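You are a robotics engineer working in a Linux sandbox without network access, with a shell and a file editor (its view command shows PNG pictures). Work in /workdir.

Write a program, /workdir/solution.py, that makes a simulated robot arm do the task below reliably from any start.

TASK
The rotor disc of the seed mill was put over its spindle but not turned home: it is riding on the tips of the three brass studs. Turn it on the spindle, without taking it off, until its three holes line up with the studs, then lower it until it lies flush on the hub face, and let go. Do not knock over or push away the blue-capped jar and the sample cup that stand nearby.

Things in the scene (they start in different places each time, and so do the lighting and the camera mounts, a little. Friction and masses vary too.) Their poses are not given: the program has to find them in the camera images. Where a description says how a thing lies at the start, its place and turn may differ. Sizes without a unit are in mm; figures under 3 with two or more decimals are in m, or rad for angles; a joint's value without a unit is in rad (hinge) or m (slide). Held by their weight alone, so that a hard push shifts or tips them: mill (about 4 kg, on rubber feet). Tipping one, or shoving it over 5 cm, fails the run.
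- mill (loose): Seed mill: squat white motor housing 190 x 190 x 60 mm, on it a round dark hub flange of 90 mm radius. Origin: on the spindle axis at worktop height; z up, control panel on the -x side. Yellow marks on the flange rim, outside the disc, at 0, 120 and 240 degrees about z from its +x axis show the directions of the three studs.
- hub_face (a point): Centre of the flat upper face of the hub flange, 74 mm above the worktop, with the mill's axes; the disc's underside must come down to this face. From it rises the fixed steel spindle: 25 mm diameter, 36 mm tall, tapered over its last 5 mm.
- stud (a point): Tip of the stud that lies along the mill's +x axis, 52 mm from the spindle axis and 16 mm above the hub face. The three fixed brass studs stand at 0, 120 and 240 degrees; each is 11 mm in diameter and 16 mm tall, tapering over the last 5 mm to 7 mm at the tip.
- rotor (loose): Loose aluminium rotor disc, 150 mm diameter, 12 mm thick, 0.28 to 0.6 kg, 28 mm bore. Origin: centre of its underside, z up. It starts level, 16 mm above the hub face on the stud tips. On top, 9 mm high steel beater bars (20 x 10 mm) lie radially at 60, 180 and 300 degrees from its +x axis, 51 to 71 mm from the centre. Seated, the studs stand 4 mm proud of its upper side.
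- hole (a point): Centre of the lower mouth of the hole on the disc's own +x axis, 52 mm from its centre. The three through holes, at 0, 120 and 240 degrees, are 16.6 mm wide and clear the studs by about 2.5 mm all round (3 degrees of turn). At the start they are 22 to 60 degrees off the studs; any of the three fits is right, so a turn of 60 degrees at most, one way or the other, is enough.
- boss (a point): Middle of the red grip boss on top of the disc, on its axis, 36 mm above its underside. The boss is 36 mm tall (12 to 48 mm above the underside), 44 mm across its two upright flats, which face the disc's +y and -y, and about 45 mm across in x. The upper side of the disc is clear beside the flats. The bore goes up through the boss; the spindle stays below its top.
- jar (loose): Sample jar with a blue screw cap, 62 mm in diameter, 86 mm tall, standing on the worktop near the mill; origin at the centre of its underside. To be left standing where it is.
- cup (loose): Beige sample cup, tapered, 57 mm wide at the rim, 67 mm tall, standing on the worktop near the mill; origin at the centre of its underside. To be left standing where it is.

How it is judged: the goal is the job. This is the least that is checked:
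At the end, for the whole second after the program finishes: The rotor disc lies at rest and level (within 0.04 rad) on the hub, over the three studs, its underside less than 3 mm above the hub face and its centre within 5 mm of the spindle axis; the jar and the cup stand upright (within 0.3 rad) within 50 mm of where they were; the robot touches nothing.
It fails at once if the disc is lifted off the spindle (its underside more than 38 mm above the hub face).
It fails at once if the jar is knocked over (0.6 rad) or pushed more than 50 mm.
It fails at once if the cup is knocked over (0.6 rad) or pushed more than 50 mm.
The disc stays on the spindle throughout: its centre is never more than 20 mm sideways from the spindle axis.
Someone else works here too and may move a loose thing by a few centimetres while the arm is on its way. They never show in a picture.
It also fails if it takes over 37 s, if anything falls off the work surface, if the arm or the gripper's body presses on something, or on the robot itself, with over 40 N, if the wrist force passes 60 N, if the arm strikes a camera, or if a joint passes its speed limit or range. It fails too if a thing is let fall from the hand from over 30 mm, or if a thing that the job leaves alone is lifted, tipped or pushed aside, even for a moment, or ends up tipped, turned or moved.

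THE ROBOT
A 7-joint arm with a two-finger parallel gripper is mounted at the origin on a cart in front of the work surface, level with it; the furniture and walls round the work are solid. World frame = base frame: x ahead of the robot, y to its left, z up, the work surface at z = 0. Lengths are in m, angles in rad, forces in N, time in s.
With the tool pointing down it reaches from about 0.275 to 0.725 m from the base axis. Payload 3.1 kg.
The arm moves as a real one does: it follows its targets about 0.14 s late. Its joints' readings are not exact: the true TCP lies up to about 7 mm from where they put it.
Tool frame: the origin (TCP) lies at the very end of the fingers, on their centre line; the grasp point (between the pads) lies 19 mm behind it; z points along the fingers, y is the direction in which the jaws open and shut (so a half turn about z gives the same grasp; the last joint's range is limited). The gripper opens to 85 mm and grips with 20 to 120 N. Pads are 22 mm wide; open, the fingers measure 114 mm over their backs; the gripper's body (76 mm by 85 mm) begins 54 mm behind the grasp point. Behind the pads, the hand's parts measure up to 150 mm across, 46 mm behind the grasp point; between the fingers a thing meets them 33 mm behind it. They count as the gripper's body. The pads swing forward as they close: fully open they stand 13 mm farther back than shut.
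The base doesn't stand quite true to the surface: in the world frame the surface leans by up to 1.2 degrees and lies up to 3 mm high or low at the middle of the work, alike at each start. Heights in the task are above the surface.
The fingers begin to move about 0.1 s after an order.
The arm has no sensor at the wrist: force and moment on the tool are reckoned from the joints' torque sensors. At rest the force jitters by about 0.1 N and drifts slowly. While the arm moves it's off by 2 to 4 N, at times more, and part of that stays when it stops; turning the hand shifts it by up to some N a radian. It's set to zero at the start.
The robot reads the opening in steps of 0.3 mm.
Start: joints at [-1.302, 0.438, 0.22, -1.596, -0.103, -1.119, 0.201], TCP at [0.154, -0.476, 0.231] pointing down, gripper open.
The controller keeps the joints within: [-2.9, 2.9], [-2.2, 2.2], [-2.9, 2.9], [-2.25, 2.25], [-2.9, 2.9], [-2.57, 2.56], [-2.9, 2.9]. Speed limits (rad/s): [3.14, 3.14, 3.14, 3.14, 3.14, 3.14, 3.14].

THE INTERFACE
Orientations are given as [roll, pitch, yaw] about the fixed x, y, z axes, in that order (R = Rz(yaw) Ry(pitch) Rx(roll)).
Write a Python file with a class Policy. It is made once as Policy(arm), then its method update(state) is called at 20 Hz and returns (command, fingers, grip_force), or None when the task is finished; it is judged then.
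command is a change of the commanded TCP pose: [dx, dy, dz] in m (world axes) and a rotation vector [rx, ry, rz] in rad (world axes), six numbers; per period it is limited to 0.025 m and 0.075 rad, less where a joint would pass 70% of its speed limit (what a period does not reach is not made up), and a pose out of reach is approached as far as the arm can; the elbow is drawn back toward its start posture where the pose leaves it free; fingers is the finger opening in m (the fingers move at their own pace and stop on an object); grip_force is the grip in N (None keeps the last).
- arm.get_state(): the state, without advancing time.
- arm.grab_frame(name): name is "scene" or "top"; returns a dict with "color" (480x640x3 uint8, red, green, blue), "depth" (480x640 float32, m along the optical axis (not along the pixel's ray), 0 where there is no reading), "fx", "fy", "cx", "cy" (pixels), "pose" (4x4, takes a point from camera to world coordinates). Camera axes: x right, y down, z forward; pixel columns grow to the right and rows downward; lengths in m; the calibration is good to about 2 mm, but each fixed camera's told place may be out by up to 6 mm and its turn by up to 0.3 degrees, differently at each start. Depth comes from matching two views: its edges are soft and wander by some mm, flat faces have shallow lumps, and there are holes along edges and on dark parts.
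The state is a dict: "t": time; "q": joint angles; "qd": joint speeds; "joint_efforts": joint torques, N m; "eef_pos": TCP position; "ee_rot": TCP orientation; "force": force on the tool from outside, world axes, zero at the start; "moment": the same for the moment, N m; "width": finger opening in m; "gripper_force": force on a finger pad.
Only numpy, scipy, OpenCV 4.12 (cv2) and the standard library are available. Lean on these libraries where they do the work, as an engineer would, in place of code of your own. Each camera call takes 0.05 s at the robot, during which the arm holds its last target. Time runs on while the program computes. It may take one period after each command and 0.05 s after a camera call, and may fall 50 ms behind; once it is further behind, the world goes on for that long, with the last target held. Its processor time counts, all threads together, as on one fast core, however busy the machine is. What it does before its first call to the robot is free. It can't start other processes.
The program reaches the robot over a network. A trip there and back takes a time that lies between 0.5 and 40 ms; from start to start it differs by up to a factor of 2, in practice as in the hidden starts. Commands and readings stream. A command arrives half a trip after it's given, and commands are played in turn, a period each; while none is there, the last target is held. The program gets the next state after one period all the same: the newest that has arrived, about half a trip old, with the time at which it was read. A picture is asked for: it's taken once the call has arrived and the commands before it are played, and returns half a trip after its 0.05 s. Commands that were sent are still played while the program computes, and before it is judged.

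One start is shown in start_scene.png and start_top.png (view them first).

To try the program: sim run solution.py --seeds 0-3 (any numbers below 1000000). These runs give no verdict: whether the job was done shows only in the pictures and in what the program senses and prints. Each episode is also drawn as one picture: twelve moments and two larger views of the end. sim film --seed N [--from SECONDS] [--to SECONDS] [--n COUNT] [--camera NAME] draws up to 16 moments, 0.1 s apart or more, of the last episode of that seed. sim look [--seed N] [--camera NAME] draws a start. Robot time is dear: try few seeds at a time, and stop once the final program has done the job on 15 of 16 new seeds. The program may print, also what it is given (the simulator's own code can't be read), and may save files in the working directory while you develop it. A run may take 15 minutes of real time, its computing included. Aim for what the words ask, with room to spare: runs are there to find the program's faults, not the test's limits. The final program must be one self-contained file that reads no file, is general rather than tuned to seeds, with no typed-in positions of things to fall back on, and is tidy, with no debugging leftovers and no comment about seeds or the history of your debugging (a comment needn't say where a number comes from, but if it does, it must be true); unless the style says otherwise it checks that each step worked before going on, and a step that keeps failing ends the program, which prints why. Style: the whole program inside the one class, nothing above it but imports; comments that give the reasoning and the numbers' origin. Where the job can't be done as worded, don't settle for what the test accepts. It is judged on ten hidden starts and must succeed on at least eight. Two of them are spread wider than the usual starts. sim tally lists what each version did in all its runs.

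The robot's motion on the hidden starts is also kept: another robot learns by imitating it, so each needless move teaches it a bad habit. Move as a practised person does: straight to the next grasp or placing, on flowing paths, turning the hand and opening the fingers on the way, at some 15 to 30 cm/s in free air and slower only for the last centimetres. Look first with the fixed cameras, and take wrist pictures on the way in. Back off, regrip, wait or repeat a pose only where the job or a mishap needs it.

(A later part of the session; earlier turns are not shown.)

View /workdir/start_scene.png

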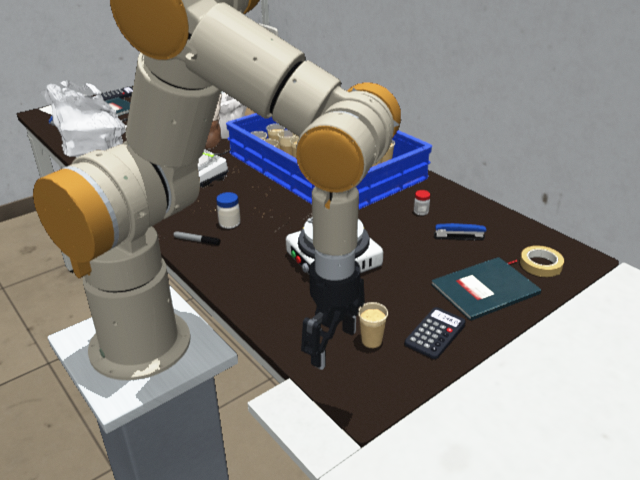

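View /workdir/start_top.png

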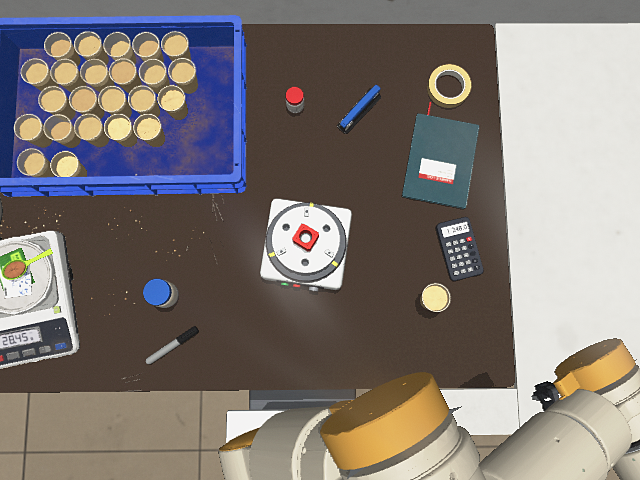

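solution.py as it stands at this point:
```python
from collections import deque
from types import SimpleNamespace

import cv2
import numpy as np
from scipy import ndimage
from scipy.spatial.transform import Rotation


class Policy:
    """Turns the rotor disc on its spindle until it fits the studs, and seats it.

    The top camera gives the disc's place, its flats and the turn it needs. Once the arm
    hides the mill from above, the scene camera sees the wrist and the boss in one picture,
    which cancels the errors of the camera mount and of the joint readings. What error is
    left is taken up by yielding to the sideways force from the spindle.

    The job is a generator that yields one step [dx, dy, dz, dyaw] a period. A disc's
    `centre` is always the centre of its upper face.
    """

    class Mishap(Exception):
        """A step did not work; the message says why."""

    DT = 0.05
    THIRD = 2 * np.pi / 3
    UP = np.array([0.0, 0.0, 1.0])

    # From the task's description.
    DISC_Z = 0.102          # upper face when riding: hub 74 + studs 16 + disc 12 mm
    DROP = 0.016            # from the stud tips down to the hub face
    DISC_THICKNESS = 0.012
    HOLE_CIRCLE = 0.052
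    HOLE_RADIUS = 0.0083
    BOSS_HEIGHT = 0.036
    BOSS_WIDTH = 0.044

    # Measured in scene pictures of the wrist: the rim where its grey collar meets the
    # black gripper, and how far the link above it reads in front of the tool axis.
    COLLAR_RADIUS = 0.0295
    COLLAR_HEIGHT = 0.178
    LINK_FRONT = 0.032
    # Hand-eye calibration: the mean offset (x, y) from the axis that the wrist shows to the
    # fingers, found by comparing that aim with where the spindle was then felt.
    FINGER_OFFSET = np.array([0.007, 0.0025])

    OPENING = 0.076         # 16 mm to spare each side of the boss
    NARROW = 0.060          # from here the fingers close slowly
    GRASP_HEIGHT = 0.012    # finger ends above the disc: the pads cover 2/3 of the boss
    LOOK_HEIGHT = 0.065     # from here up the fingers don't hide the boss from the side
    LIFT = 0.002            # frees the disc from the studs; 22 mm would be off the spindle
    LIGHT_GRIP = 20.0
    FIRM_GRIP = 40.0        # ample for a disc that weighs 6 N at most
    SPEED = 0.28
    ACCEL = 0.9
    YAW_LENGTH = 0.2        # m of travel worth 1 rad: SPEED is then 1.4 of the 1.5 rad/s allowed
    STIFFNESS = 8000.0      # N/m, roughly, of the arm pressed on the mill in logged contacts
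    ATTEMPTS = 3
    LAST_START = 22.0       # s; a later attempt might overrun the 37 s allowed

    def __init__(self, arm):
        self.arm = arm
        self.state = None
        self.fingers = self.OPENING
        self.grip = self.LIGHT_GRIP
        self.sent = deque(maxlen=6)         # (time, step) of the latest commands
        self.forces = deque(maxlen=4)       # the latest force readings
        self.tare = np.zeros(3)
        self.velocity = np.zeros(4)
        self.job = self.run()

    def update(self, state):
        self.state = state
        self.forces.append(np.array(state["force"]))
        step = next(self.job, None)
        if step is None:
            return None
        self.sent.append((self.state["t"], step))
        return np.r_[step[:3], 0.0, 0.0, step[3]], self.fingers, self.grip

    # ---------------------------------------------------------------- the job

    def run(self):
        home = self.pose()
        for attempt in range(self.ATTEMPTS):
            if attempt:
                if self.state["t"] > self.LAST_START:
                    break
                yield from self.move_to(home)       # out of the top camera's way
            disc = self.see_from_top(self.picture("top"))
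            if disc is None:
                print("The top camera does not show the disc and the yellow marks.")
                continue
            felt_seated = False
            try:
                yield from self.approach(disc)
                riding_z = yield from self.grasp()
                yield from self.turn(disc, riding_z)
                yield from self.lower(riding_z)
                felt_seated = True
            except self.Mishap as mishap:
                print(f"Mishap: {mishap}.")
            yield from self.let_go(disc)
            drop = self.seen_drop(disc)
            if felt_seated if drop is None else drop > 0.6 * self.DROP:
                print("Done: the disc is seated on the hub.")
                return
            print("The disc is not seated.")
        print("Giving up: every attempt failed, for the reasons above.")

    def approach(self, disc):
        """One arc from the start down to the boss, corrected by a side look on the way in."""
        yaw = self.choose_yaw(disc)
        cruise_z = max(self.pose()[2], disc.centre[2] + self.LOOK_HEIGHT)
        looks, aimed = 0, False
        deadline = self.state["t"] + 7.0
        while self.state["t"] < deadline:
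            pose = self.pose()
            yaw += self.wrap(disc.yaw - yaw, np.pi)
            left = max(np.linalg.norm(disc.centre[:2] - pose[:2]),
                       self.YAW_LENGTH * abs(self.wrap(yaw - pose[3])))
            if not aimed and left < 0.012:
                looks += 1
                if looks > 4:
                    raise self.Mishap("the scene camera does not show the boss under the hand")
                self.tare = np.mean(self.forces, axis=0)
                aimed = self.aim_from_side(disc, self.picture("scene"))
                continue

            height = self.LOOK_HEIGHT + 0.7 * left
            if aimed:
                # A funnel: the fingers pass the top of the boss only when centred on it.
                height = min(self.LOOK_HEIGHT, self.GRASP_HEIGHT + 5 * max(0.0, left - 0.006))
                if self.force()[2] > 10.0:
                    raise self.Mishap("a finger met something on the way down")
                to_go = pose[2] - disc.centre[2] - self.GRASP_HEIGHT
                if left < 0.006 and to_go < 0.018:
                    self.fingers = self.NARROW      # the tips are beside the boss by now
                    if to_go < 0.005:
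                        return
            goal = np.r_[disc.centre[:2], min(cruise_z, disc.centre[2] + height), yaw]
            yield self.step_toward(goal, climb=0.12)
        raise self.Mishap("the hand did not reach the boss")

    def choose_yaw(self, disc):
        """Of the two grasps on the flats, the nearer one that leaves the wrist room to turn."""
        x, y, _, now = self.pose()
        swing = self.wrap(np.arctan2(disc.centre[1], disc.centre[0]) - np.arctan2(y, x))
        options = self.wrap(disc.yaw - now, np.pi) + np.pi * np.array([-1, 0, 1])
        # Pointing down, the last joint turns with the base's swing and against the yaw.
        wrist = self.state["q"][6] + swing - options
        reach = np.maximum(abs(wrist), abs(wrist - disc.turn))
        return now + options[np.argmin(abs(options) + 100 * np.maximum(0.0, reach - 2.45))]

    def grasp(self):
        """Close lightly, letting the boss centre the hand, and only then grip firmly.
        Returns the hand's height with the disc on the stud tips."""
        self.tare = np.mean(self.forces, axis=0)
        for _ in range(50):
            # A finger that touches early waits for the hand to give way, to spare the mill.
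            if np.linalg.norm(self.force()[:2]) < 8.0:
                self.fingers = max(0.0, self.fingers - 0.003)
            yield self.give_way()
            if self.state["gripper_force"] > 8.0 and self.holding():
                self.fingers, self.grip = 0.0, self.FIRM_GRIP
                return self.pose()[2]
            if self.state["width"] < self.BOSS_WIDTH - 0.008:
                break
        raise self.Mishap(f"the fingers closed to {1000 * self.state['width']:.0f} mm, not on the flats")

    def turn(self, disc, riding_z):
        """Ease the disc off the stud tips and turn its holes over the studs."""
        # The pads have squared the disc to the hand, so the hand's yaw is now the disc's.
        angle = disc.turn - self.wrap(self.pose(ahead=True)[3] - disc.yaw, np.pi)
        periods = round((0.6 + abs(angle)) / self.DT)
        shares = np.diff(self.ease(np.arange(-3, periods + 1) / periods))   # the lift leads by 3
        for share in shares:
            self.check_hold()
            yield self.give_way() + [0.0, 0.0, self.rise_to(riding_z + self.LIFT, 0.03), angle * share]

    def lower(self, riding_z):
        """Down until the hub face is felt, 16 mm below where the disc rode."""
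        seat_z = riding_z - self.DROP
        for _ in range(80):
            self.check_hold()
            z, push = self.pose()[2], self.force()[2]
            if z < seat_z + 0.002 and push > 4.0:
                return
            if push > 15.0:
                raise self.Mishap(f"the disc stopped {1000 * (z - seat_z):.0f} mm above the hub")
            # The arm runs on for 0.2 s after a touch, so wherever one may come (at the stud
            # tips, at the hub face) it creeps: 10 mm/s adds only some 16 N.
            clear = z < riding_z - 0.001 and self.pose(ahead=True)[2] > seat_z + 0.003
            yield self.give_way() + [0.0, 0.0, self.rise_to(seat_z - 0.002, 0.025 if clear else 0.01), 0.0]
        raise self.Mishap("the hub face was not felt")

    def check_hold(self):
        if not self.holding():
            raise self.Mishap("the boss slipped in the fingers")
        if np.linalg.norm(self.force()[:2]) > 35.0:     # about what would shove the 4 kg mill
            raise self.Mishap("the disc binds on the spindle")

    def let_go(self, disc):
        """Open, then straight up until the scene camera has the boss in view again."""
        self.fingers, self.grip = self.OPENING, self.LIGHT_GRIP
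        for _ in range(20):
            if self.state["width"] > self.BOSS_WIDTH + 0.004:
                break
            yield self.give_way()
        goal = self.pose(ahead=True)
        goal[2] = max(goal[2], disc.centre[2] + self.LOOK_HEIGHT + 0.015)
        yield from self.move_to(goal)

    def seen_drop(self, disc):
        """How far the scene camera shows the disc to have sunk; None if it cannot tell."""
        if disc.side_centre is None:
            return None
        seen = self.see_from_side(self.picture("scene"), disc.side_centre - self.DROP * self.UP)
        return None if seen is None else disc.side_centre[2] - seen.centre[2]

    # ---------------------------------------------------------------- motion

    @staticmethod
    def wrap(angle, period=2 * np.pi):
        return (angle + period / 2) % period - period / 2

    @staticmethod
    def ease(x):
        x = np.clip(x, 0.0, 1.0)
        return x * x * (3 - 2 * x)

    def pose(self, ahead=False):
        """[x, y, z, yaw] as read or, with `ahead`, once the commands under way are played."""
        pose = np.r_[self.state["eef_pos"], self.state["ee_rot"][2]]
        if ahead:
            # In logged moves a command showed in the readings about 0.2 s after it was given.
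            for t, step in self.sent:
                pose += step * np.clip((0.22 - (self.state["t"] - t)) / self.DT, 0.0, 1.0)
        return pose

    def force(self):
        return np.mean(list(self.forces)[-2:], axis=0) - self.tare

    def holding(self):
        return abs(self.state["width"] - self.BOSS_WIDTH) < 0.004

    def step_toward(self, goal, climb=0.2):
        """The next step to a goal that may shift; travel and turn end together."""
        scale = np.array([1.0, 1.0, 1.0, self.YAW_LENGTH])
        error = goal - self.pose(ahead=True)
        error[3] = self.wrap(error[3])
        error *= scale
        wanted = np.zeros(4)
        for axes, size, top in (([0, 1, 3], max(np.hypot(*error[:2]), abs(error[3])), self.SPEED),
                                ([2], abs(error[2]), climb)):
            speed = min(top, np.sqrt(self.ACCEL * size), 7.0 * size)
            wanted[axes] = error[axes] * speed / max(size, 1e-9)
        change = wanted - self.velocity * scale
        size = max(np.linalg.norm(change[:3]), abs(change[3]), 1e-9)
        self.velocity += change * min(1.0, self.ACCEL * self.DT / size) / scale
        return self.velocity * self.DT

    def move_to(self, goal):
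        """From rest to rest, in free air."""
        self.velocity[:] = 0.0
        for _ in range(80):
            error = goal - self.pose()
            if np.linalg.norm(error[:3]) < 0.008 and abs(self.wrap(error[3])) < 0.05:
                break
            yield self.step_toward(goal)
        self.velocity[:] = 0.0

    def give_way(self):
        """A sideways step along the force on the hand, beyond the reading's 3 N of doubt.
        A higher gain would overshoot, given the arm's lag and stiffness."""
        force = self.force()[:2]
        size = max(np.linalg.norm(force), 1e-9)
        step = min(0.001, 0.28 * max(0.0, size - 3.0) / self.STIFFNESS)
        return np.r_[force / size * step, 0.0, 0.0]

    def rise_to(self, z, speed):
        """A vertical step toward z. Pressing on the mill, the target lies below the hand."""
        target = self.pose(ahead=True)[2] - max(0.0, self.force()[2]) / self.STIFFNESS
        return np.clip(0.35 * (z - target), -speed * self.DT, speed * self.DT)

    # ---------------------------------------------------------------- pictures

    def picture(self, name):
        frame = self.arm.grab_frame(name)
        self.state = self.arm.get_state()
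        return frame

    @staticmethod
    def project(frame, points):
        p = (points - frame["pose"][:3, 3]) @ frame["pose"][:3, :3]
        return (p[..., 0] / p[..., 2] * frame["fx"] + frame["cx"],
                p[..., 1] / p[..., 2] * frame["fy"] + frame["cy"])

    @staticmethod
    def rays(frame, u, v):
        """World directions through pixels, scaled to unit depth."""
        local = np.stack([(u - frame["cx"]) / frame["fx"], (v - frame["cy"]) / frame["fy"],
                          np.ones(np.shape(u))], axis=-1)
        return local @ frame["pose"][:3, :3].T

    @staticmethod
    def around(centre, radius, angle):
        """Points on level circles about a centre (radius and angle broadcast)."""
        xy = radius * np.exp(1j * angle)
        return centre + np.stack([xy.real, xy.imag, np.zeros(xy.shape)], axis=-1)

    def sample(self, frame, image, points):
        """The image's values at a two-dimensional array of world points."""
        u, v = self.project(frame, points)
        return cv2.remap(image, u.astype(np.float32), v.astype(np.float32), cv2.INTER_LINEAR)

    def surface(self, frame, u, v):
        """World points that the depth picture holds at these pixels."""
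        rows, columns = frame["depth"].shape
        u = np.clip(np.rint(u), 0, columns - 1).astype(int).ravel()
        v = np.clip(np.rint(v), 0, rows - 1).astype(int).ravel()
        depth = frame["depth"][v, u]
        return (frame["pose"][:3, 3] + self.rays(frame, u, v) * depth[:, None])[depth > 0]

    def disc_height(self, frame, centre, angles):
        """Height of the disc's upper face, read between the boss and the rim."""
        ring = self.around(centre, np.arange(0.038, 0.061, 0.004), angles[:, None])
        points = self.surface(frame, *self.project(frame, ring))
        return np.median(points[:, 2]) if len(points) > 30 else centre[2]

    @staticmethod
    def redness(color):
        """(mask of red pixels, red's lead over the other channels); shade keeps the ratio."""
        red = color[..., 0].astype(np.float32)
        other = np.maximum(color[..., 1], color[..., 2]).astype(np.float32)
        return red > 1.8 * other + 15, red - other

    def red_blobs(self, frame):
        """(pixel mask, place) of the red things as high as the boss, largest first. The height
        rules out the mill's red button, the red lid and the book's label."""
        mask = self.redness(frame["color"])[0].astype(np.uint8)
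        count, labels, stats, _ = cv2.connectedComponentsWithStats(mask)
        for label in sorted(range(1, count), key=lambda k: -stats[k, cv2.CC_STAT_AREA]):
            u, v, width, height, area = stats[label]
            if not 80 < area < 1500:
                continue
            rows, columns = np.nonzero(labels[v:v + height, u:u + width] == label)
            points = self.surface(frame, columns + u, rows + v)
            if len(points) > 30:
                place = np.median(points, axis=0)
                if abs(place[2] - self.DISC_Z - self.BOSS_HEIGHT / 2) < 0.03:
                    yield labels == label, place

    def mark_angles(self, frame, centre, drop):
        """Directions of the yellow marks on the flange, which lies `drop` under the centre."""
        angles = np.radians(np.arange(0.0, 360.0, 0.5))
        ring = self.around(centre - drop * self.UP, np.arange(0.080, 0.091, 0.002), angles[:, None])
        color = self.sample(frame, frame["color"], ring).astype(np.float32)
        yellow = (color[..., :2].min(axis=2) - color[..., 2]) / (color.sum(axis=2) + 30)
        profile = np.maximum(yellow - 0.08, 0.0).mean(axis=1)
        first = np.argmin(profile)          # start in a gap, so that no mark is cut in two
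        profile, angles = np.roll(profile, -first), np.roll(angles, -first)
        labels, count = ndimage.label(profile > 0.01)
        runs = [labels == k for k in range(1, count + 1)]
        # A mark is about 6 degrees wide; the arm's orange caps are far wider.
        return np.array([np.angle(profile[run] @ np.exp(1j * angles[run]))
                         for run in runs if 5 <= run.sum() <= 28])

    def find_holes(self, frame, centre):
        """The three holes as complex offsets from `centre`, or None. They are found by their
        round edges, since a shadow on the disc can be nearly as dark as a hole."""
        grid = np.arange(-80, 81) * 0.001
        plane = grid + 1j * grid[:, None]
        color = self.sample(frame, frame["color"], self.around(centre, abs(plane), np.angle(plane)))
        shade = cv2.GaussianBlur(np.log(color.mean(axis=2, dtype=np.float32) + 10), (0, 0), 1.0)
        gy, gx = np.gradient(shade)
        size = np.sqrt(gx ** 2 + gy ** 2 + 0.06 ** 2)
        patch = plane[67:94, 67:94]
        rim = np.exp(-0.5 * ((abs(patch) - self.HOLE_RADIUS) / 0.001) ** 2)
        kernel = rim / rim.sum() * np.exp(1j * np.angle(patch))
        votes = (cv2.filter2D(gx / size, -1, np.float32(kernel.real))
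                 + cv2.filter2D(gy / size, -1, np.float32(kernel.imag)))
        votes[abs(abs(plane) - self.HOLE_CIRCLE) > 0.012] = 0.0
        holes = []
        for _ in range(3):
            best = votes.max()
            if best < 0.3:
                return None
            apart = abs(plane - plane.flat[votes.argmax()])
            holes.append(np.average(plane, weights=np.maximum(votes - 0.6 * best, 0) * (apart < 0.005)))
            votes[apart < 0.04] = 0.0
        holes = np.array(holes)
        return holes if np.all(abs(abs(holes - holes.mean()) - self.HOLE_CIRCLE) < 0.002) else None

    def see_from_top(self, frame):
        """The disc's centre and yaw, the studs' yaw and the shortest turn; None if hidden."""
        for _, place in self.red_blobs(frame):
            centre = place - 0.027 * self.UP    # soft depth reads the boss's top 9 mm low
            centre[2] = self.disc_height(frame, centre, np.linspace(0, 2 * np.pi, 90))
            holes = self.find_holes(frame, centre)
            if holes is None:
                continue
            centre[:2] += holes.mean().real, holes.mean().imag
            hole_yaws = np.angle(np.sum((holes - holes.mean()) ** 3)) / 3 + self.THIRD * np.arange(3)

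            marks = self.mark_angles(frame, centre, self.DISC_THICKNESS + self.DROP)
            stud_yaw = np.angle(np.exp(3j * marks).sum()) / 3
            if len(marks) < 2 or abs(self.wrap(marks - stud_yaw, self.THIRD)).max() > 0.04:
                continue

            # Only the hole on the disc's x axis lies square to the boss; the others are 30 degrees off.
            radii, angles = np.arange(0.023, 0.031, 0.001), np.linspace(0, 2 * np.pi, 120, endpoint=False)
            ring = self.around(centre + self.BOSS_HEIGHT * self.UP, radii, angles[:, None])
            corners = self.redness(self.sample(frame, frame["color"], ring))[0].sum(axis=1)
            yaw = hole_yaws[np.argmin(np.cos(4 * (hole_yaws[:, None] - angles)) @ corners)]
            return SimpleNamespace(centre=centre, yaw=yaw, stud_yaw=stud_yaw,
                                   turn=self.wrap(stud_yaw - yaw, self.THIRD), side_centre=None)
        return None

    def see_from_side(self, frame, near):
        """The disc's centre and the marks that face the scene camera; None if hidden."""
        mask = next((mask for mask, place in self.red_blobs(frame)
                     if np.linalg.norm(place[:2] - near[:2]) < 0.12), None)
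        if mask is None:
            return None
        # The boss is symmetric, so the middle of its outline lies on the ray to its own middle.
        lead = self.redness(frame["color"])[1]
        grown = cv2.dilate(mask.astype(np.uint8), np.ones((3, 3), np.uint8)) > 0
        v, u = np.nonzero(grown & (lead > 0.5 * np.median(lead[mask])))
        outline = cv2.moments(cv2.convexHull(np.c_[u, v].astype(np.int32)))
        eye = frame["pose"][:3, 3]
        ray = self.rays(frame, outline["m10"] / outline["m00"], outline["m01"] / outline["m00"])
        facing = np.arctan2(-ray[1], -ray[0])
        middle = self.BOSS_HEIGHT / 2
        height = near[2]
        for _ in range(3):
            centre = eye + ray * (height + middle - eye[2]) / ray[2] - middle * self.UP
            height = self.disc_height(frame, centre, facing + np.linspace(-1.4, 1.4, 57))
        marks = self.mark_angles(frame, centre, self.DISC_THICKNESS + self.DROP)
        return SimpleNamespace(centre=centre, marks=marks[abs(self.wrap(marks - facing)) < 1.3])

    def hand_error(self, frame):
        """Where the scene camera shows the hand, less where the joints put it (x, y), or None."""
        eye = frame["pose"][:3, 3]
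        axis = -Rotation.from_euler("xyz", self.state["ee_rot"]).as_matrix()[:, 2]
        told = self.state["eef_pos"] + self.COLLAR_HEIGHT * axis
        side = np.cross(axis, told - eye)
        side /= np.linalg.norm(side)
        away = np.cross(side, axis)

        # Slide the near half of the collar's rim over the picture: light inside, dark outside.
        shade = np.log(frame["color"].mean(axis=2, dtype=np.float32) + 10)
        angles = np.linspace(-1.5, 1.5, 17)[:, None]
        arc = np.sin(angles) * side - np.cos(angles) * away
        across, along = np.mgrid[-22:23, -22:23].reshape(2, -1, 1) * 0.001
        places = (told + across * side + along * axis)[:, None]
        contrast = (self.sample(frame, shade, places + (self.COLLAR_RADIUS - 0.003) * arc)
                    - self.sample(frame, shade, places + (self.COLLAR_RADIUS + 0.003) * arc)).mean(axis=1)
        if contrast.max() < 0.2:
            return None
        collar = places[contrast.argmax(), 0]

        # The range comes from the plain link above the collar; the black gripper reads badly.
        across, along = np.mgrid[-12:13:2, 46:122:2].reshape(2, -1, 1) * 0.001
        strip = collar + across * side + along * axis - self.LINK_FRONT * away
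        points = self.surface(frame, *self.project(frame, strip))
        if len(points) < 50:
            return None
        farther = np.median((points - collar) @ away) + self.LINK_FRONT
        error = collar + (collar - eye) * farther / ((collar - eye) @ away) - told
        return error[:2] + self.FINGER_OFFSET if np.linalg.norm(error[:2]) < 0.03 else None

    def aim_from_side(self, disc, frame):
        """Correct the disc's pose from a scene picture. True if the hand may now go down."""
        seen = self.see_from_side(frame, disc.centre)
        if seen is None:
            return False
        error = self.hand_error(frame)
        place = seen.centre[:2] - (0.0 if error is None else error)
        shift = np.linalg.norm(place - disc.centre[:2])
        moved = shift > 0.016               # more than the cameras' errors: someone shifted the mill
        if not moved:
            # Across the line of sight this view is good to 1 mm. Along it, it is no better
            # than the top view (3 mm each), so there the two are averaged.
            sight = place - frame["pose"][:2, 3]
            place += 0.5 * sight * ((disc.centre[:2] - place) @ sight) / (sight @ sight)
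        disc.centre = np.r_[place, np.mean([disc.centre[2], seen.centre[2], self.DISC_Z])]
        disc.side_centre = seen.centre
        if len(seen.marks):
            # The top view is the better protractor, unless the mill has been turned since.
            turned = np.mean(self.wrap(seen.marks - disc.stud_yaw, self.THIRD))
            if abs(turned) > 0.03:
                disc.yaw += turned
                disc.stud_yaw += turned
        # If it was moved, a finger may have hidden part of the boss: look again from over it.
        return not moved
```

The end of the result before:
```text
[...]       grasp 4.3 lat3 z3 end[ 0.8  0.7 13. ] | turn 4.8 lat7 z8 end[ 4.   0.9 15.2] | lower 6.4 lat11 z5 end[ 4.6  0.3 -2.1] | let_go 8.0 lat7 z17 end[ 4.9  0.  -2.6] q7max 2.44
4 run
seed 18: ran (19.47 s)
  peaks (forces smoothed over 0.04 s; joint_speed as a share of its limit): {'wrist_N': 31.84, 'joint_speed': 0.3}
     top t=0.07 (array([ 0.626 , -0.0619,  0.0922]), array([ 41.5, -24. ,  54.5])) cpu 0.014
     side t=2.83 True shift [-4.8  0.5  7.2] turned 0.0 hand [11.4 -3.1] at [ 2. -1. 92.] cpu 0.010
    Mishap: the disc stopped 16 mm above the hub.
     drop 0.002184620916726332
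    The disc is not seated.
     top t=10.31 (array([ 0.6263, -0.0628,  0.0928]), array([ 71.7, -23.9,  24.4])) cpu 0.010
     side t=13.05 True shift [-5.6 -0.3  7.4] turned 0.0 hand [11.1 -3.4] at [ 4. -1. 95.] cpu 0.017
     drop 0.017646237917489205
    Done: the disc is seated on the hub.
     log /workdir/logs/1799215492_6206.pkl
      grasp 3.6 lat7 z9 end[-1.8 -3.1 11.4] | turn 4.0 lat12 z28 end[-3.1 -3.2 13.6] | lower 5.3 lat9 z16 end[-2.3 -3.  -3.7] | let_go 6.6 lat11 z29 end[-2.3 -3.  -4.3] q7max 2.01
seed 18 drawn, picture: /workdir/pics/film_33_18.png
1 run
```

```bash
cd /workdir; cat > cal2.py <<'E'
import pickle,glob,numpy as np,sys
from solution import Policy
np.set_printoptions(suppress=True,linewidth=200,formatter={'float':lambda x:'%6.1f'%x})
P=Policy(None);P.FINGER_OFFSET=np.zeros(2);E=[];V=[]
for n in sorted(sum([glob.glob(a) for a in sys.argv[1:]],[])):
    L,F,d=pickle.load(open(n,'rb'))
    if sum(f[0]=='top' for f in F)>1: continue
    X=[l for l in L if l[0] in('turn','lower')][3:]
    p=np.array([complex(*l[1]['eef_pos'][:2]) for l in X]);f=np.array([complex(*(l[1]['force']-l[3])[:2]) for l in X]);y=np.array([l[1]['ee_rot'][2] for l in X])
    p=p+f/abs(f)*.0015*np.clip((abs(f)-2)/3,0,1)+f*2e-5
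    A=np.c_[np.ones(len(p)),np.exp(1j*y)];w=np.linalg.lstsq(A,p,rcond=None)[0];c=np.array([w[0].real,w[0].imag])
    top=P.see_from_top(F[0][3])
    for _,t0,st,fr in F[1:-1]:
        s0=[l[1] for l in L if l[1]['t']==t0][0];v=(st['eef_pos']-s0['eef_pos'])/(st['t']-t0)
        P.state=st;s=P.see_from_side(fr,top.centre);h=P.hand_error(fr);E.append(s.centre[:2]-h-c);V.append(v[:2]);print(n[-8:],E[-1]*1e3,v*1e3,round(st['t']-t0,3))
E=np.array(E);V=np.array(V);n=len(E)
w=np.linalg.lstsq(np.c_[np.tile(np.eye(2),(n,1)),V.ravel()],E.ravel(),rcond=None)[0];print(w*1e3)
B=np.array([[.67,.74],[-.74,.67]])
for lag in(0,.025,.04,.05,.06):r=E-V*lag;print(lag,r.mean(0)*1e3,(r@B.T).std(0)*1e3)
E
python3 cal2.py 'old/17992151[89]*' 'old2/*' 'logs/*'
```

```text
6387.pkl [   8.7    4.6] [  35.3   43.4 -125.1] 0.092
4812.pkl [  10.8    3.3] [  67.7   45.7 -115.6] 0.1
6176.pkl [   6.6    5.4] [  34.4   50.8 -127.3] 0.1
6176.pkl [   1.6    1.8] [  17.3   72.3   15.9] 0.092
5967.pkl [   6.1   -0.6] [  39.2   45.2 -123.5] 0.1
5967.pkl [   2.0   -5.7] [ -37.0  -82.4   29.3] 0.092
5933.pkl [   9.0    4.3] [  42.8   44.7 -124.5] 0.1
5933.pkl [   3.3   -1.9] [ -24.0  -40.0    3.5] 0.092
4864.pkl [   8.9    8.7] [  55.4   67.3 -125.9] 0.083
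4864.pkl [   1.6    4.3] [ -37.4   10.2  -23.2] 0.083
4350.pkl [   3.9   -0.5] [  54.2   60.0 -128.6] 0.092
5255.pkl [   6.8    1.7] [  72.7   36.4 -109.5] 0.1
5345.pkl [   5.6    2.3] [  42.7   43.6 -129.4] 0.083
4427.pkl [   4.9    2.5] [  80.3   50.6 -123.2] 0.083
4479.pkl [   8.7    8.2] [  68.8   62.6 -118.6] 0.1
5963.pkl [   6.6    0.1] [  42.4   20.3 -126.7] 0.083
5344.pkl [   8.4    5.3] [  64.8   70.8 -129.8] 0.1
4901.pkl [   9.1    3.3] [  81.7   53.1 -103.3] 0.083
5202.pkl [   5.5    0.2] [  77.0   21.3 -107.3] 0.083
4891.pkl [  10.0    2.4] [  67.7   45.7 -115.6] 0.1
4571.pkl [   5.3    0.7] [  67.2   41.8 -124.8] 0.1
6450.pkl [   9.8    5.8] [  35.3   43.4 -125.1] 0.092
4483.pkl [   5.9    0.9] [  85.7   71.0 -114.8] 0.1
5831.pkl [   7.2    5.7] [  29.8   67.5 -128.8] 0.092
[   4.1    0.5   53.8]
0 [   6.5    2.6] [   3.7    1.8]
0.025 [   5.4    1.6] [   3.1    1.5]
0.04 [   4.7    1.0] [   2.9    1.4]
0.05 [   4.3    0.6] [   2.9    1.3]
0.06 [   3.9    0.3] [   2.9    1.3]
```

```bash
cd /workdir; python3 - <<'E'
s=open('solution.py').read()
def rep(a,b):
    global s
    assert a in s,a
    s=s.replace(a,b)
rep("""        frame = self.arm.grab_frame(name)
        self.state = self.arm.get_state()
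        return frame
""",'''        """A camera frame, with the TCP's position at that moment added as "tcp"."""
        before = self.state
        frame = self.arm.grab_frame(name)
        self.state = after = self.arm.get_state()
        # The picture dates from the start of the call's 0.05 s, the new state from its end.
        back = 0.05 / max(after["t"] - before["t"], 0.05)
        return dict(frame, tcp=after["eef_pos"] + back * (before["eef_pos"] - after["eef_pos"]))
''')
rep('told = self.state["eef_pos"] +','told = frame["tcp"] +')
rep("np.array([0.007, 0.0025])","np.array([0.0043, 0.0006])")
rep("""            drop = self.seen_drop(disc)
            if felt_seated if drop is None else drop > 0.6 * self.DROP:
""","""            # The drop as seen is good to about 3 mm; it needs less proof if the hub was felt.
            drop = self.seen_drop(disc)
            needed = self.DROP * (0.5 if felt_seated else 0.8)
            seated = felt_seated if drop is None else drop > needed
            if seated:
""")
rep("22 mm would be off the spindle","the spindle's top is 20 mm up")
rep("black gripper, and how far the link above it reads in front of the tool axis.","black gripper, and the radius of the link above it.")
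s=s.replace("LINK_FRONT","LINK_RADIUS")
rep("""    LIGHT_GRIP = 20.0
""","""    LIGHT_GRIP = 20.0       # the least the gripper offers
""")
rep("""    SPEED = 0.28
    ACCEL = 0.9
""","""    SPEED = 0.28            # m/s in free air
    ACCEL = 0.9             # m/s^2: full speed in 0.3 s
""")
rep("""            speed = min(top,""","""            # Brake at half of ACCEL, then close in at a rate that the lag allows.
            speed = min(top,""")
rep("""        reach = np.maximum(abs(wrist), abs(wrist - disc.turn))
""","""        reach = np.maximum(abs(wrist), abs(wrist - disc.turn))      # kept 0.45 rad off its limit
""")
rep("""            height = self.LOOK_HEIGHT + 0.7 * left
""","""            height = self.LOOK_HEIGHT + 0.7 * left      # over the scene camera's line to the boss
""")
open('solution.py','w').write(s)
E
mkdir -p old3; mv logs/* old3; cat solution.py; python3 dev.py; sim run devsol.py --seeds 20-23 | grep -v -e printed -e drawn
```

```text
from collections import deque
from types import SimpleNamespace

import cv2
import numpy as np
from scipy import ndimage
from scipy.spatial.transform import Rotation


class Policy:
    """Turns the rotor disc on its spindle until it fits the studs, and seats it.

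    The top camera gives the disc's place, its flats and the turn it needs. Once the arm
    hides the mill from above, the scene camera sees the wrist and the boss in one picture,
    which cancels the errors of the camera mount and of the joint readings. What error is
    left is taken up by yielding to the sideways force from the spindle.

    The job is a generator that yields one step [dx, dy, dz, dyaw] a period. A disc's
    `centre` is always the centre of its upper face.
    """

    class Mishap(Exception):
        """A step did not work; the message says why."""

    DT = 0.05
    THIRD = 2 * np.pi / 3
    UP = np.array([0.0, 0.0, 1.0])

    # From the task's description.
    DISC_Z = 0.102          # upper face when riding: hub 74 + studs 16 + disc 12 mm
    DROP = 0.016            # from the stud tips down to the hub face
    DISC_THICKNESS = 0.012
    HOLE_CIRCLE = 0.052
    HOLE_RADIUS = 0.0083
    BOSS_HEIGHT = 0.036
    BOSS_WIDTH = 0.044

    # Measured in scene pictures of the wrist: the rim where its grey collar meets the
    # black gripper, and the radius of the link above it.
    COLLAR_RADIUS = 0.0295
    COLLAR_HEIGHT = 0.178
    LINK_RADIUS = 0.032
    # Hand-eye calibration: the mean offset (x, y) from the axis that the wrist shows to the
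    # fingers, found by comparing that aim with where the spindle was then felt.
    FINGER_OFFSET = np.array([0.0043, 0.0006])

    OPENING = 0.076         # 16 mm to spare each side of the boss
    NARROW = 0.060          # from here the fingers close slowly
    GRASP_HEIGHT = 0.012    # finger ends above the disc: the pads cover 2/3 of the boss
    LOOK_HEIGHT = 0.065     # from here up the fingers don't hide the boss from the side
    LIFT = 0.002            # frees the disc from the studs; the spindle's top is 20 mm up
    LIGHT_GRIP = 20.0       # the least the gripper offers
    FIRM_GRIP = 40.0        # ample for a disc that weighs 6 N at most
    SPEED = 0.28            # m/s in free air
    ACCEL = 0.9             # m/s^2: full speed in 0.3 s
    YAW_LENGTH = 0.2        # m of travel worth 1 rad: SPEED is then 1.4 of the 1.5 rad/s allowed
    STIFFNESS = 8000.0      # N/m, roughly, of the arm pressed on the mill in logged contacts
    ATTEMPTS = 3
    LAST_START = 22.0       # s; a later attempt might overrun the 37 s allowed

    def __init__(self, arm):
        self.arm = arm
        self.state = None
        self.fingers = self.OPENING
        self.grip = self.LIGHT_GRIP
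        self.sent = deque(maxlen=6)         # (time, step) of the latest commands
        self.forces = deque(maxlen=4)       # the latest force readings
        self.tare = np.zeros(3)
        self.velocity = np.zeros(4)
        self.job = self.run()

    def update(self, state):
        self.state = state
        self.forces.append(np.array(state["force"]))
        step = next(self.job, None)
        if step is None:
            return None
        self.sent.append((self.state["t"], step))
        return np.r_[step[:3], 0.0, 0.0, step[3]], self.fingers, self.grip

    # ---------------------------------------------------------------- the job

    def run(self):
        home = self.pose()
        for attempt in range(self.ATTEMPTS):
            if attempt:
                if self.state["t"] > self.LAST_START:
                    break
                yield from self.move_to(home)       # out of the top camera's way
            disc = self.see_from_top(self.picture("top"))
            if disc is None:
                print("The top camera does not show the disc and the yellow marks.")
                continue
            felt_seated = False
            try:
                yield from self.approach(disc)
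                riding_z = yield from self.grasp()
                yield from self.turn(disc, riding_z)
                yield from self.lower(riding_z)
                felt_seated = True
            except self.Mishap as mishap:
                print(f"Mishap: {mishap}.")
            yield from self.let_go(disc)
            # The drop as seen is good to about 3 mm; it needs less proof if the hub was felt.
            drop = self.seen_drop(disc)
            needed = self.DROP * (0.5 if felt_seated else 0.8)
            seated = felt_seated if drop is None else drop > needed
            if seated:
                print("Done: the disc is seated on the hub.")
                return
            print("The disc is not seated.")
        print("Giving up: every attempt failed, for the reasons above.")

    def approach(self, disc):
        """One arc from the start down to the boss, corrected by a side look on the way in."""
        yaw = self.choose_yaw(disc)
        cruise_z = max(self.pose()[2], disc.centre[2] + self.LOOK_HEIGHT)
        looks, aimed = 0, False
        deadline = self.state["t"] + 7.0
        while self.state["t"] < deadline:
            pose = self.pose()
            yaw += self.wrap(disc.yaw - yaw, np.pi)
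            left = max(np.linalg.norm(disc.centre[:2] - pose[:2]),
                       self.YAW_LENGTH * abs(self.wrap(yaw - pose[3])))
            if not aimed and left < 0.012:
                looks += 1
                if looks > 4:
                    raise self.Mishap("the scene camera does not show the boss under the hand")
                self.tare = np.mean(self.forces, axis=0)
                aimed = self.aim_from_side(disc, self.picture("scene"))
                continue

            height = self.LOOK_HEIGHT + 0.7 * left      # over the scene camera's line to the boss
            if aimed:
                # A funnel: the fingers pass the top of the boss only when centred on it.
                height = min(self.LOOK_HEIGHT, self.GRASP_HEIGHT + 5 * max(0.0, left - 0.006))
                if self.force()[2] > 10.0:
                    raise self.Mishap("a finger met something on the way down")
                to_go = pose[2] - disc.centre[2] - self.GRASP_HEIGHT
                if left < 0.006 and to_go < 0.018:
                    self.fingers = self.NARROW      # the tips are beside the boss by now
                    if to_go < 0.005:
                        return
            goal = np.r_[disc.centre[:2], min(cruise_z, disc.centre[2] + height), yaw]
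            yield self.step_toward(goal, climb=0.12)
        raise self.Mishap("the hand did not reach the boss")

    def choose_yaw(self, disc):
        """Of the two grasps on the flats, the nearer one that leaves the wrist room to turn."""
        x, y, _, now = self.pose()
        swing = self.wrap(np.arctan2(disc.centre[1], disc.centre[0]) - np.arctan2(y, x))
        options = self.wrap(disc.yaw - now, np.pi) + np.pi * np.array([-1, 0, 1])
        # Pointing down, the last joint turns with the base's swing and against the yaw.
        wrist = self.state["q"][6] + swing - options
        reach = np.maximum(abs(wrist), abs(wrist - disc.turn))      # kept 0.45 rad off its limit
        return now + options[np.argmin(abs(options) + 100 * np.maximum(0.0, reach - 2.45))]

    def grasp(self):
        """Close lightly, letting the boss centre the hand, and only then grip firmly.
        Returns the hand's height with the disc on the stud tips."""
        self.tare = np.mean(self.forces, axis=0)
        for _ in range(50):
            # A finger that touches early waits for the hand to give way, to spare the mill.
            if np.linalg.norm(self.force()[:2]) < 8.0:
                self.fingers = max(0.0, self.fingers - 0.003)
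            yield self.give_way()
            if self.state["gripper_force"] > 8.0 and self.holding():
                self.fingers, self.grip = 0.0, self.FIRM_GRIP
                return self.pose()[2]
            if self.state["width"] < self.BOSS_WIDTH - 0.008:
                break
        raise self.Mishap(f"the fingers closed to {1000 * self.state['width']:.0f} mm, not on the flats")

    def turn(self, disc, riding_z):
        """Ease the disc off the stud tips and turn its holes over the studs."""
        # The pads have squared the disc to the hand, so the hand's yaw is now the disc's.
        angle = disc.turn - self.wrap(self.pose(ahead=True)[3] - disc.yaw, np.pi)
        periods = round((0.6 + abs(angle)) / self.DT)
        shares = np.diff(self.ease(np.arange(-3, periods + 1) / periods))   # the lift leads by 3
        for share in shares:
            self.check_hold()
            yield self.give_way() + [0.0, 0.0, self.rise_to(riding_z + self.LIFT, 0.03), angle * share]

    def lower(self, riding_z):
        """Down until the hub face is felt, 16 mm below where the disc rode."""
        seat_z = riding_z - self.DROP
        for _ in range(80):
            self.check_hold()
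            z, push = self.pose()[2], self.force()[2]
            if z < seat_z + 0.002 and push > 4.0:
                return
            if push > 15.0:
                raise self.Mishap(f"the disc stopped {1000 * (z - seat_z):.0f} mm above the hub")
            # The arm runs on for 0.2 s after a touch, so wherever one may come (at the stud
            # tips, at the hub face) it creeps: 10 mm/s adds only some 16 N.
            clear = z < riding_z - 0.001 and self.pose(ahead=True)[2] > seat_z + 0.003
            yield self.give_way() + [0.0, 0.0, self.rise_to(seat_z - 0.002, 0.025 if clear else 0.01), 0.0]
        raise self.Mishap("the hub face was not felt")

    def check_hold(self):
        if not self.holding():
            raise self.Mishap("the boss slipped in the fingers")
        if np.linalg.norm(self.force()[:2]) > 35.0:     # about what would shove the 4 kg mill
            raise self.Mishap("the disc binds on the spindle")

    def let_go(self, disc):
        """Open, then straight up until the scene camera has the boss in view again."""
        self.fingers, self.grip = self.OPENING, self.LIGHT_GRIP
        for _ in range(20):
            if self.state["width"] > self.BOSS_WIDTH + 0.004:
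                break
            yield self.give_way()
        goal = self.pose(ahead=True)
        goal[2] = max(goal[2], disc.centre[2] + self.LOOK_HEIGHT + 0.015)
        yield from self.move_to(goal)

    def seen_drop(self, disc):
        """How far the scene camera shows the disc to have sunk; None if it cannot tell."""
        if disc.side_centre is None:
            return None
        seen = self.see_from_side(self.picture("scene"), disc.side_centre - self.DROP * self.UP)
        return None if seen is None else disc.side_centre[2] - seen.centre[2]

    # ---------------------------------------------------------------- motion

    @staticmethod
    def wrap(angle, period=2 * np.pi):
        return (angle + period / 2) % period - period / 2

    @staticmethod
    def ease(x):
        x = np.clip(x, 0.0, 1.0)
        return x * x * (3 - 2 * x)

    def pose(self, ahead=False):
        """[x, y, z, yaw] as read or, with `ahead`, once the commands under way are played."""
        pose = np.r_[self.state["eef_pos"], self.state["ee_rot"][2]]
        if ahead:
            # In logged moves a command showed in the readings about 0.2 s after it was given.
            for t, step in self.sent:
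                pose += step * np.clip((0.22 - (self.state["t"] - t)) / self.DT, 0.0, 1.0)
        return pose

    def force(self):
        return np.mean(list(self.forces)[-2:], axis=0) - self.tare

    def holding(self):
        return abs(self.state["width"] - self.BOSS_WIDTH) < 0.004

    def step_toward(self, goal, climb=0.2):
        """The next step to a goal that may shift; travel and turn end together."""
        scale = np.array([1.0, 1.0, 1.0, self.YAW_LENGTH])
        error = goal - self.pose(ahead=True)
        error[3] = self.wrap(error[3])
        error *= scale
        wanted = np.zeros(4)
        for axes, size, top in (([0, 1, 3], max(np.hypot(*error[:2]), abs(error[3])), self.SPEED),
                                ([2], abs(error[2]), climb)):
            # Brake at half of ACCEL, then close in at a rate that the lag allows.
            speed = min(top, np.sqrt(self.ACCEL * size), 7.0 * size)
            wanted[axes] = error[axes] * speed / max(size, 1e-9)
        change = wanted - self.velocity * scale
        size = max(np.linalg.norm(change[:3]), abs(change[3]), 1e-9)
        self.velocity += change * min(1.0, self.ACCEL * self.DT / size) / scale
        return self.velocity * self.DT

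    def move_to(self, goal):
        """From rest to rest, in free air."""
        self.velocity[:] = 0.0
        for _ in range(80):
            error = goal - self.pose()
            if np.linalg.norm(error[:3]) < 0.008 and abs(self.wrap(error[3])) < 0.05:
                break
            yield self.step_toward(goal)
        self.velocity[:] = 0.0

    def give_way(self):
        """A sideways step along the force on the hand, beyond the reading's 3 N of doubt.
        A higher gain would overshoot, given the arm's lag and stiffness."""
        force = self.force()[:2]
        size = max(np.linalg.norm(force), 1e-9)
        step = min(0.001, 0.28 * max(0.0, size - 3.0) / self.STIFFNESS)
        return np.r_[force / size * step, 0.0, 0.0]

    def rise_to(self, z, speed):
        """A vertical step toward z. Pressing on the mill, the target lies below the hand."""
        target = self.pose(ahead=True)[2] - max(0.0, self.force()[2]) / self.STIFFNESS
        return np.clip(0.35 * (z - target), -speed * self.DT, speed * self.DT)

    # ---------------------------------------------------------------- pictures

    def picture(self, name):
        """A camera frame, with the TCP's position at that moment added as "tcp"."""
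        before = self.state
        frame = self.arm.grab_frame(name)
        self.state = after = self.arm.get_state()
        # The picture dates from the start of the call's 0.05 s, the new state from its end.
        back = 0.05 / max(after["t"] - before["t"], 0.05)
        return dict(frame, tcp=after["eef_pos"] + back * (before["eef_pos"] - after["eef_pos"]))

    @staticmethod
    def project(frame, points):
        p = (points - frame["pose"][:3, 3]) @ frame["pose"][:3, :3]
        return (p[..., 0] / p[..., 2] * frame["fx"] + frame["cx"],
                p[..., 1] / p[..., 2] * frame["fy"] + frame["cy"])

    @staticmethod
    def rays(frame, u, v):
        """World directions through pixels, scaled to unit depth."""
        local = np.stack([(u - frame["cx"]) / frame["fx"], (v - frame["cy"]) / frame["fy"],
                          np.ones(np.shape(u))], axis=-1)
        return local @ frame["pose"][:3, :3].T

    @staticmethod
    def around(centre, radius, angle):
        """Points on level circles about a centre (radius and angle broadcast)."""
        xy = radius * np.exp(1j * angle)
        return centre + np.stack([xy.real, xy.imag, np.zeros(xy.shape)], axis=-1)

    def sample(self, frame, image, points):
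        """The image's values at a two-dimensional array of world points."""
        u, v = self.project(frame, points)
        return cv2.remap(image, u.astype(np.float32), v.astype(np.float32), cv2.INTER_LINEAR)

    def surface(self, frame, u, v):
        """World points that the depth picture holds at these pixels."""
        rows, columns = frame["depth"].shape
        u = np.clip(np.rint(u), 0, columns - 1).astype(int).ravel()
        v = np.clip(np.rint(v), 0, rows - 1).astype(int).ravel()
        depth = frame["depth"][v, u]
        return (frame["pose"][:3, 3] + self.rays(frame, u, v) * depth[:, None])[depth > 0]

    def disc_height(self, frame, centre, angles):
        """Height of the disc's upper face, read between the boss and the rim."""
        ring = self.around(centre, np.arange(0.038, 0.061, 0.004), angles[:, None])
        points = self.surface(frame, *self.project(frame, ring))
        return np.median(points[:, 2]) if len(points) > 30 else centre[2]

    @staticmethod
    def redness(color):
        """(mask of red pixels, red's lead over the other channels); shade keeps the ratio."""
        red = color[..., 0].astype(np.float32)
        other = np.maximum(color[..., 1], color[..., 2]).astype(np.float32)
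        return red > 1.8 * other + 15, red - other

    def red_blobs(self, frame):
        """(pixel mask, place) of the red things as high as the boss, largest first. The height
        rules out the mill's red button, the red lid and the book's label."""
        mask = self.redness(frame["color"])[0].astype(np.uint8)
        count, labels, stats, _ = cv2.connectedComponentsWithStats(mask)
        for label in sorted(range(1, count), key=lambda k: -stats[k, cv2.CC_STAT_AREA]):
            u, v, width, height, area = stats[label]
            if not 80 < area < 1500:
                continue
            rows, columns = np.nonzero(labels[v:v + height, u:u + width] == label)
            points = self.surface(frame, columns + u, rows + v)
            if len(points) > 30:
                place = np.median(points, axis=0)
                if abs(place[2] - self.DISC_Z - self.BOSS_HEIGHT / 2) < 0.03:
                    yield labels == label, place

    def mark_angles(self, frame, centre, drop):
        """Directions of the yellow marks on the flange, which lies `drop` under the centre."""
        angles = np.radians(np.arange(0.0, 360.0, 0.5))
        ring = self.around(centre - drop * self.UP, np.arange(0.080, 0.091, 0.002), angles[:, None])
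        color = self.sample(frame, frame["color"], ring).astype(np.float32)
        yellow = (color[..., :2].min(axis=2) - color[..., 2]) / (color.sum(axis=2) + 30)
        profile = np.maximum(yellow - 0.08, 0.0).mean(axis=1)
        first = np.argmin(profile)          # start in a gap, so that no mark is cut in two
        profile, angles = np.roll(profile, -first), np.roll(angles, -first)
        labels, count = ndimage.label(profile > 0.01)
        runs = [labels == k for k in range(1, count + 1)]
        # A mark is about 6 degrees wide; the arm's orange caps are far wider.
        return np.array([np.angle(profile[run] @ np.exp(1j * angles[run]))
                         for run in runs if 5 <= run.sum() <= 28])

    def find_holes(self, frame, centre):
        """The three holes as complex offsets from `centre`, or None. They are found by their
        round edges, since a shadow on the disc can be nearly as dark as a hole."""
        grid = np.arange(-80, 81) * 0.001
        plane = grid + 1j * grid[:, None]
        color = self.sample(frame, frame["color"], self.around(centre, abs(plane), np.angle(plane)))
        shade = cv2.GaussianBlur(np.log(color.mean(axis=2, dtype=np.float32) + 10), (0, 0), 1.0)
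        gy, gx = np.gradient(shade)
        size = np.sqrt(gx ** 2 + gy ** 2 + 0.06 ** 2)
        patch = plane[67:94, 67:94]
        rim = np.exp(-0.5 * ((abs(patch) - self.HOLE_RADIUS) / 0.001) ** 2)
        kernel = rim / rim.sum() * np.exp(1j * np.angle(patch))
        votes = (cv2.filter2D(gx / size, -1, np.float32(kernel.real))
                 + cv2.filter2D(gy / size, -1, np.float32(kernel.imag)))
        votes[abs(abs(plane) - self.HOLE_CIRCLE) > 0.012] = 0.0
        holes = []
        for _ in range(3):
            best = votes.max()
            if best < 0.3:
                return None
            apart = abs(plane - plane.flat[votes.argmax()])
            holes.append(np.average(plane, weights=np.maximum(votes - 0.6 * best, 0) * (apart < 0.005)))
            votes[apart < 0.04] = 0.0
        holes = np.array(holes)
        return holes if np.all(abs(abs(holes - holes.mean()) - self.HOLE_CIRCLE) < 0.002) else None

    def see_from_top(self, frame):
        """The disc's centre and yaw, the studs' yaw and the shortest turn; None if hidden."""
        for _, place in self.red_blobs(frame):
            centre = place - 0.027 * self.UP    # soft depth reads the boss's top 9 mm low
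            centre[2] = self.disc_height(frame, centre, np.linspace(0, 2 * np.pi, 90))
            holes = self.find_holes(frame, centre)
            if holes is None:
                continue
            centre[:2] += holes.mean().real, holes.mean().imag
            hole_yaws = np.angle(np.sum((holes - holes.mean()) ** 3)) / 3 + self.THIRD * np.arange(3)

            marks = self.mark_angles(frame, centre, self.DISC_THICKNESS + self.DROP)
            stud_yaw = np.angle(np.exp(3j * marks).sum()) / 3
            if len(marks) < 2 or abs(self.wrap(marks - stud_yaw, self.THIRD)).max() > 0.04:
                continue

            # Only the hole on the disc's x axis lies square to the boss; the others are 30 degrees off.
            radii, angles = np.arange(0.023, 0.031, 0.001), np.linspace(0, 2 * np.pi, 120, endpoint=False)
            ring = self.around(centre + self.BOSS_HEIGHT * self.UP, radii, angles[:, None])
            corners = self.redness(self.sample(frame, frame["color"], ring))[0].sum(axis=1)
            yaw = hole_yaws[np.argmin(np.cos(4 * (hole_yaws[:, None] - angles)) @ corners)]
            return SimpleNamespace(centre=centre, yaw=yaw, stud_yaw=stud_yaw,
                                   turn=self.wrap(stud_yaw - yaw, self.THIRD), side_centre=None)
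        return None

    def see_from_side(self, frame, near):
        """The disc's centre and the marks that face the scene camera; None if hidden."""
        mask = next((mask for mask, place in self.red_blobs(frame)
                     if np.linalg.norm(place[:2] - near[:2]) < 0.12), None)
        if mask is None:
            return None
        # The boss is symmetric, so the middle of its outline lies on the ray to its own middle.
        lead = self.redness(frame["color"])[1]
        grown = cv2.dilate(mask.astype(np.uint8), np.ones((3, 3), np.uint8)) > 0
        v, u = np.nonzero(grown & (lead > 0.5 * np.median(lead[mask])))
        outline = cv2.moments(cv2.convexHull(np.c_[u, v].astype(np.int32)))
        eye = frame["pose"][:3, 3]
        ray = self.rays(frame, outline["m10"] / outline["m00"], outline["m01"] / outline["m00"])
        facing = np.arctan2(-ray[1], -ray[0])
        middle = self.BOSS_HEIGHT / 2
        height = near[2]
        for _ in range(3):
            centre = eye + ray * (height + middle - eye[2]) / ray[2] - middle * self.UP
            height = self.disc_height(frame, centre, facing + np.linspace(-1.4, 1.4, 57))
        marks = self.mark_angles(frame, centre, self.DISC_THICKNESS + self.DROP)
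        return SimpleNamespace(centre=centre, marks=marks[abs(self.wrap(marks - facing)) < 1.3])

    def hand_error(self, frame):
        """Where the scene camera shows the hand, less where the joints put it (x, y), or None."""
        eye = frame["pose"][:3, 3]
        axis = -Rotation.from_euler("xyz", self.state["ee_rot"]).as_matrix()[:, 2]
        told = frame["tcp"] + self.COLLAR_HEIGHT * axis
        side = np.cross(axis, told - eye)
        side /= np.linalg.norm(side)
        away = np.cross(side, axis)

        # Slide the near half of the collar's rim over the picture: light inside, dark outside.
        shade = np.log(frame["color"].mean(axis=2, dtype=np.float32) + 10)
        angles = np.linspace(-1.5, 1.5, 17)[:, None]
        arc = np.sin(angles) * side - np.cos(angles) * away
        across, along = np.mgrid[-22:23, -22:23].reshape(2, -1, 1) * 0.001
        places = (told + across * side + along * axis)[:, None]
        contrast = (self.sample(frame, shade, places + (self.COLLAR_RADIUS - 0.003) * arc)
                    - self.sample(frame, shade, places + (self.COLLAR_RADIUS + 0.003) * arc)).mean(axis=1)
        if contrast.max() < 0.2:
            return None
        collar = places[contrast.argmax(), 0]

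        # The range comes from the plain link above the collar; the black gripper reads badly.
        across, along = np.mgrid[-12:13:2, 46:122:2].reshape(2, -1, 1) * 0.001
        strip = collar + across * side + along * axis - self.LINK_RADIUS * away
        points = self.surface(frame, *self.project(frame, strip))
        if len(points) < 50:
            return None
        farther = np.median((points - collar) @ away) + self.LINK_RADIUS
        error = collar + (collar - eye) * farther / ((collar - eye) @ away) - told
        return error[:2] + self.FINGER_OFFSET if np.linalg.norm(error[:2]) < 0.03 else None

    def aim_from_side(self, disc, frame):
        """Correct the disc's pose from a scene picture. True if the hand may now go down."""
        seen = self.see_from_side(frame, disc.centre)
        if seen is None:
            return False
        error = self.hand_error(frame)
        place = seen.centre[:2] - (0.0 if error is None else error)
        shift = np.linalg.norm(place - disc.centre[:2])
        moved = shift > 0.016               # more than the cameras' errors: someone shifted the mill
        if not moved:
            # Across the line of sight this view is good to 1 mm. Along it, it is no better
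            # than the top view (3 mm each), so there the two are averaged.
            sight = place - frame["pose"][:2, 3]
            place += 0.5 * sight * ((disc.centre[:2] - place) @ sight) / (sight @ sight)
        disc.centre = np.r_[place, np.mean([disc.centre[2], seen.centre[2], self.DISC_Z])]
        disc.side_centre = seen.centre
        if len(seen.marks):
            # The top view is the better protractor, unless the mill has been turned since.
            turned = np.mean(self.wrap(seen.marks - disc.stud_yaw, self.THIRD))
            if abs(turned) > 0.03:
                disc.yaw += turned
                disc.stud_yaw += turned
        # If it was moved, a finger may have hidden part of the boss: look again from over it.
        return not moved
seed 20: ran (8.7 s)
  peaks (forces smoothed over 0.04 s; joint_speed as a share of its limit): {'wrist_N': 18.84, 'joint_speed': 0.24}
     top t=0.07 (array([ 0.4902, -0.1456,  0.1062]), array([97.2,  1.4, 24.2])) cpu 0.014
     side t=2.25 True shift [-5.4  7.  -1.4] turned 0.0 hand [10.6 -2.8] at [ 6. -8. 98.] cpu 0.019
     drop 0.016040583270242603
    Done: the disc is seated on the hub.
     log /workdir/logs/1799215557_4848.pkl
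      grasp 3.0 lat7 z7 end[ 0.5 -0.5 12.7] | turn 3.5 lat12 z12 end[ 3.3  1.  14.8] | lower 4.6 lat11 z2 end[ 3.4  0.2 -2.1] | let_go 6.3 lat7 z18 end[ 3.6 -0.3 -2.8] q7max 1.44
seed 21: ran (9.26 s)
  peaks (forces smoothed over 0.04 s; joint_speed as a share of its limit): {'wrist_N': 12.76, 'joint_speed': 0.19}
     top t=0.07 (array([ 0.62  , -0.0549,  0.1095]), array([  7.6, -23.7, -31.3])) cpu 0.016
     side t=2.76 True shift [-5.9  2.1 -0.2] turned 0.0 hand [ 6.2 -0.4] at [ 0. -4. 98.] cpu 0.018
     drop 0.014844500437576347
    Done: the disc is seated on the hub.
     log /workdir/logs/1799215560_6141.pkl
      grasp 3.6 lat9 z11 end[-0.3 -2.3 13.5] | turn 4.1 lat8 z8 end[-0.1 -4.  15.5] | lower 5.4 lat10 z4 end[-0.2 -4.1 -2.1] | let_go 6.9 lat9 z12 end[ 0.1 -4.  -2.5] q7max 0.58
seed 22: ran (8.8 s)
  peaks (forces smoothed over 0.04 s; joint_speed as a share of its limit): {'wrist_N': 16.12, 'joint_speed': 0.25}
     top t=0.07 (array([ 0.5043, -0.2154,  0.1119]), array([93.3,  8.6, 35.3])) cpu 0.011
     side t=2.10 True shift [-3.5  5.1 -8.6] turned 0.0 hand [5.8 0.7] at [  2.  -6. 106.] cpu 0.019
     drop 0.016311380058373848
    Done: the disc is seated on the hub.
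     log /workdir/logs/1799215558_5008.pkl
      grasp 3.0 lat3 z5 end[ 0.1 -0.4 13. ] | turn 3.4 lat10 z9 end[ 2.4  1.  15.2] | lower 4.8 lat11 z4 end[ 3.7  0.9 -1.8] | let_go 6.5 lat6 z17 end[ 4.3  0.5 -2.5] q7max 1.38
seed 23: ran (9.48 s)
  peaks (forces smoothed over 0.04 s; joint_speed as a share of its limit): {'wrist_N': 13.53, 'joint_speed': 0.22}
     top t=0.07 (array([ 0.6617, -0.0256,  0.1029]), array([ 16.5, -22.5, -39. ])) cpu 0.012
     side t=2.94 True shift [-7.   6.7  3.2] turned 0.0 hand [ 1.2 -5.7] at [ 1. -9. 96.] cpu 0.021
     drop 0.015220167475997415
    Done: the disc is seated on the hub.
     log /workdir/logs/1799215557_6546.pkl
      grasp 3.7 lat2 z1 end[-0.8  0.6 13.3] | turn 4.1 lat3 z4 end[ 0.1  1.6 15.3] | lower 5.6 lat5 z6 end[ 0.4  0.8 -2.6] | let_go 7.1 lat5 z12 end[ 0.8  0.8 -3. ] q7max 0.63
4 run
```

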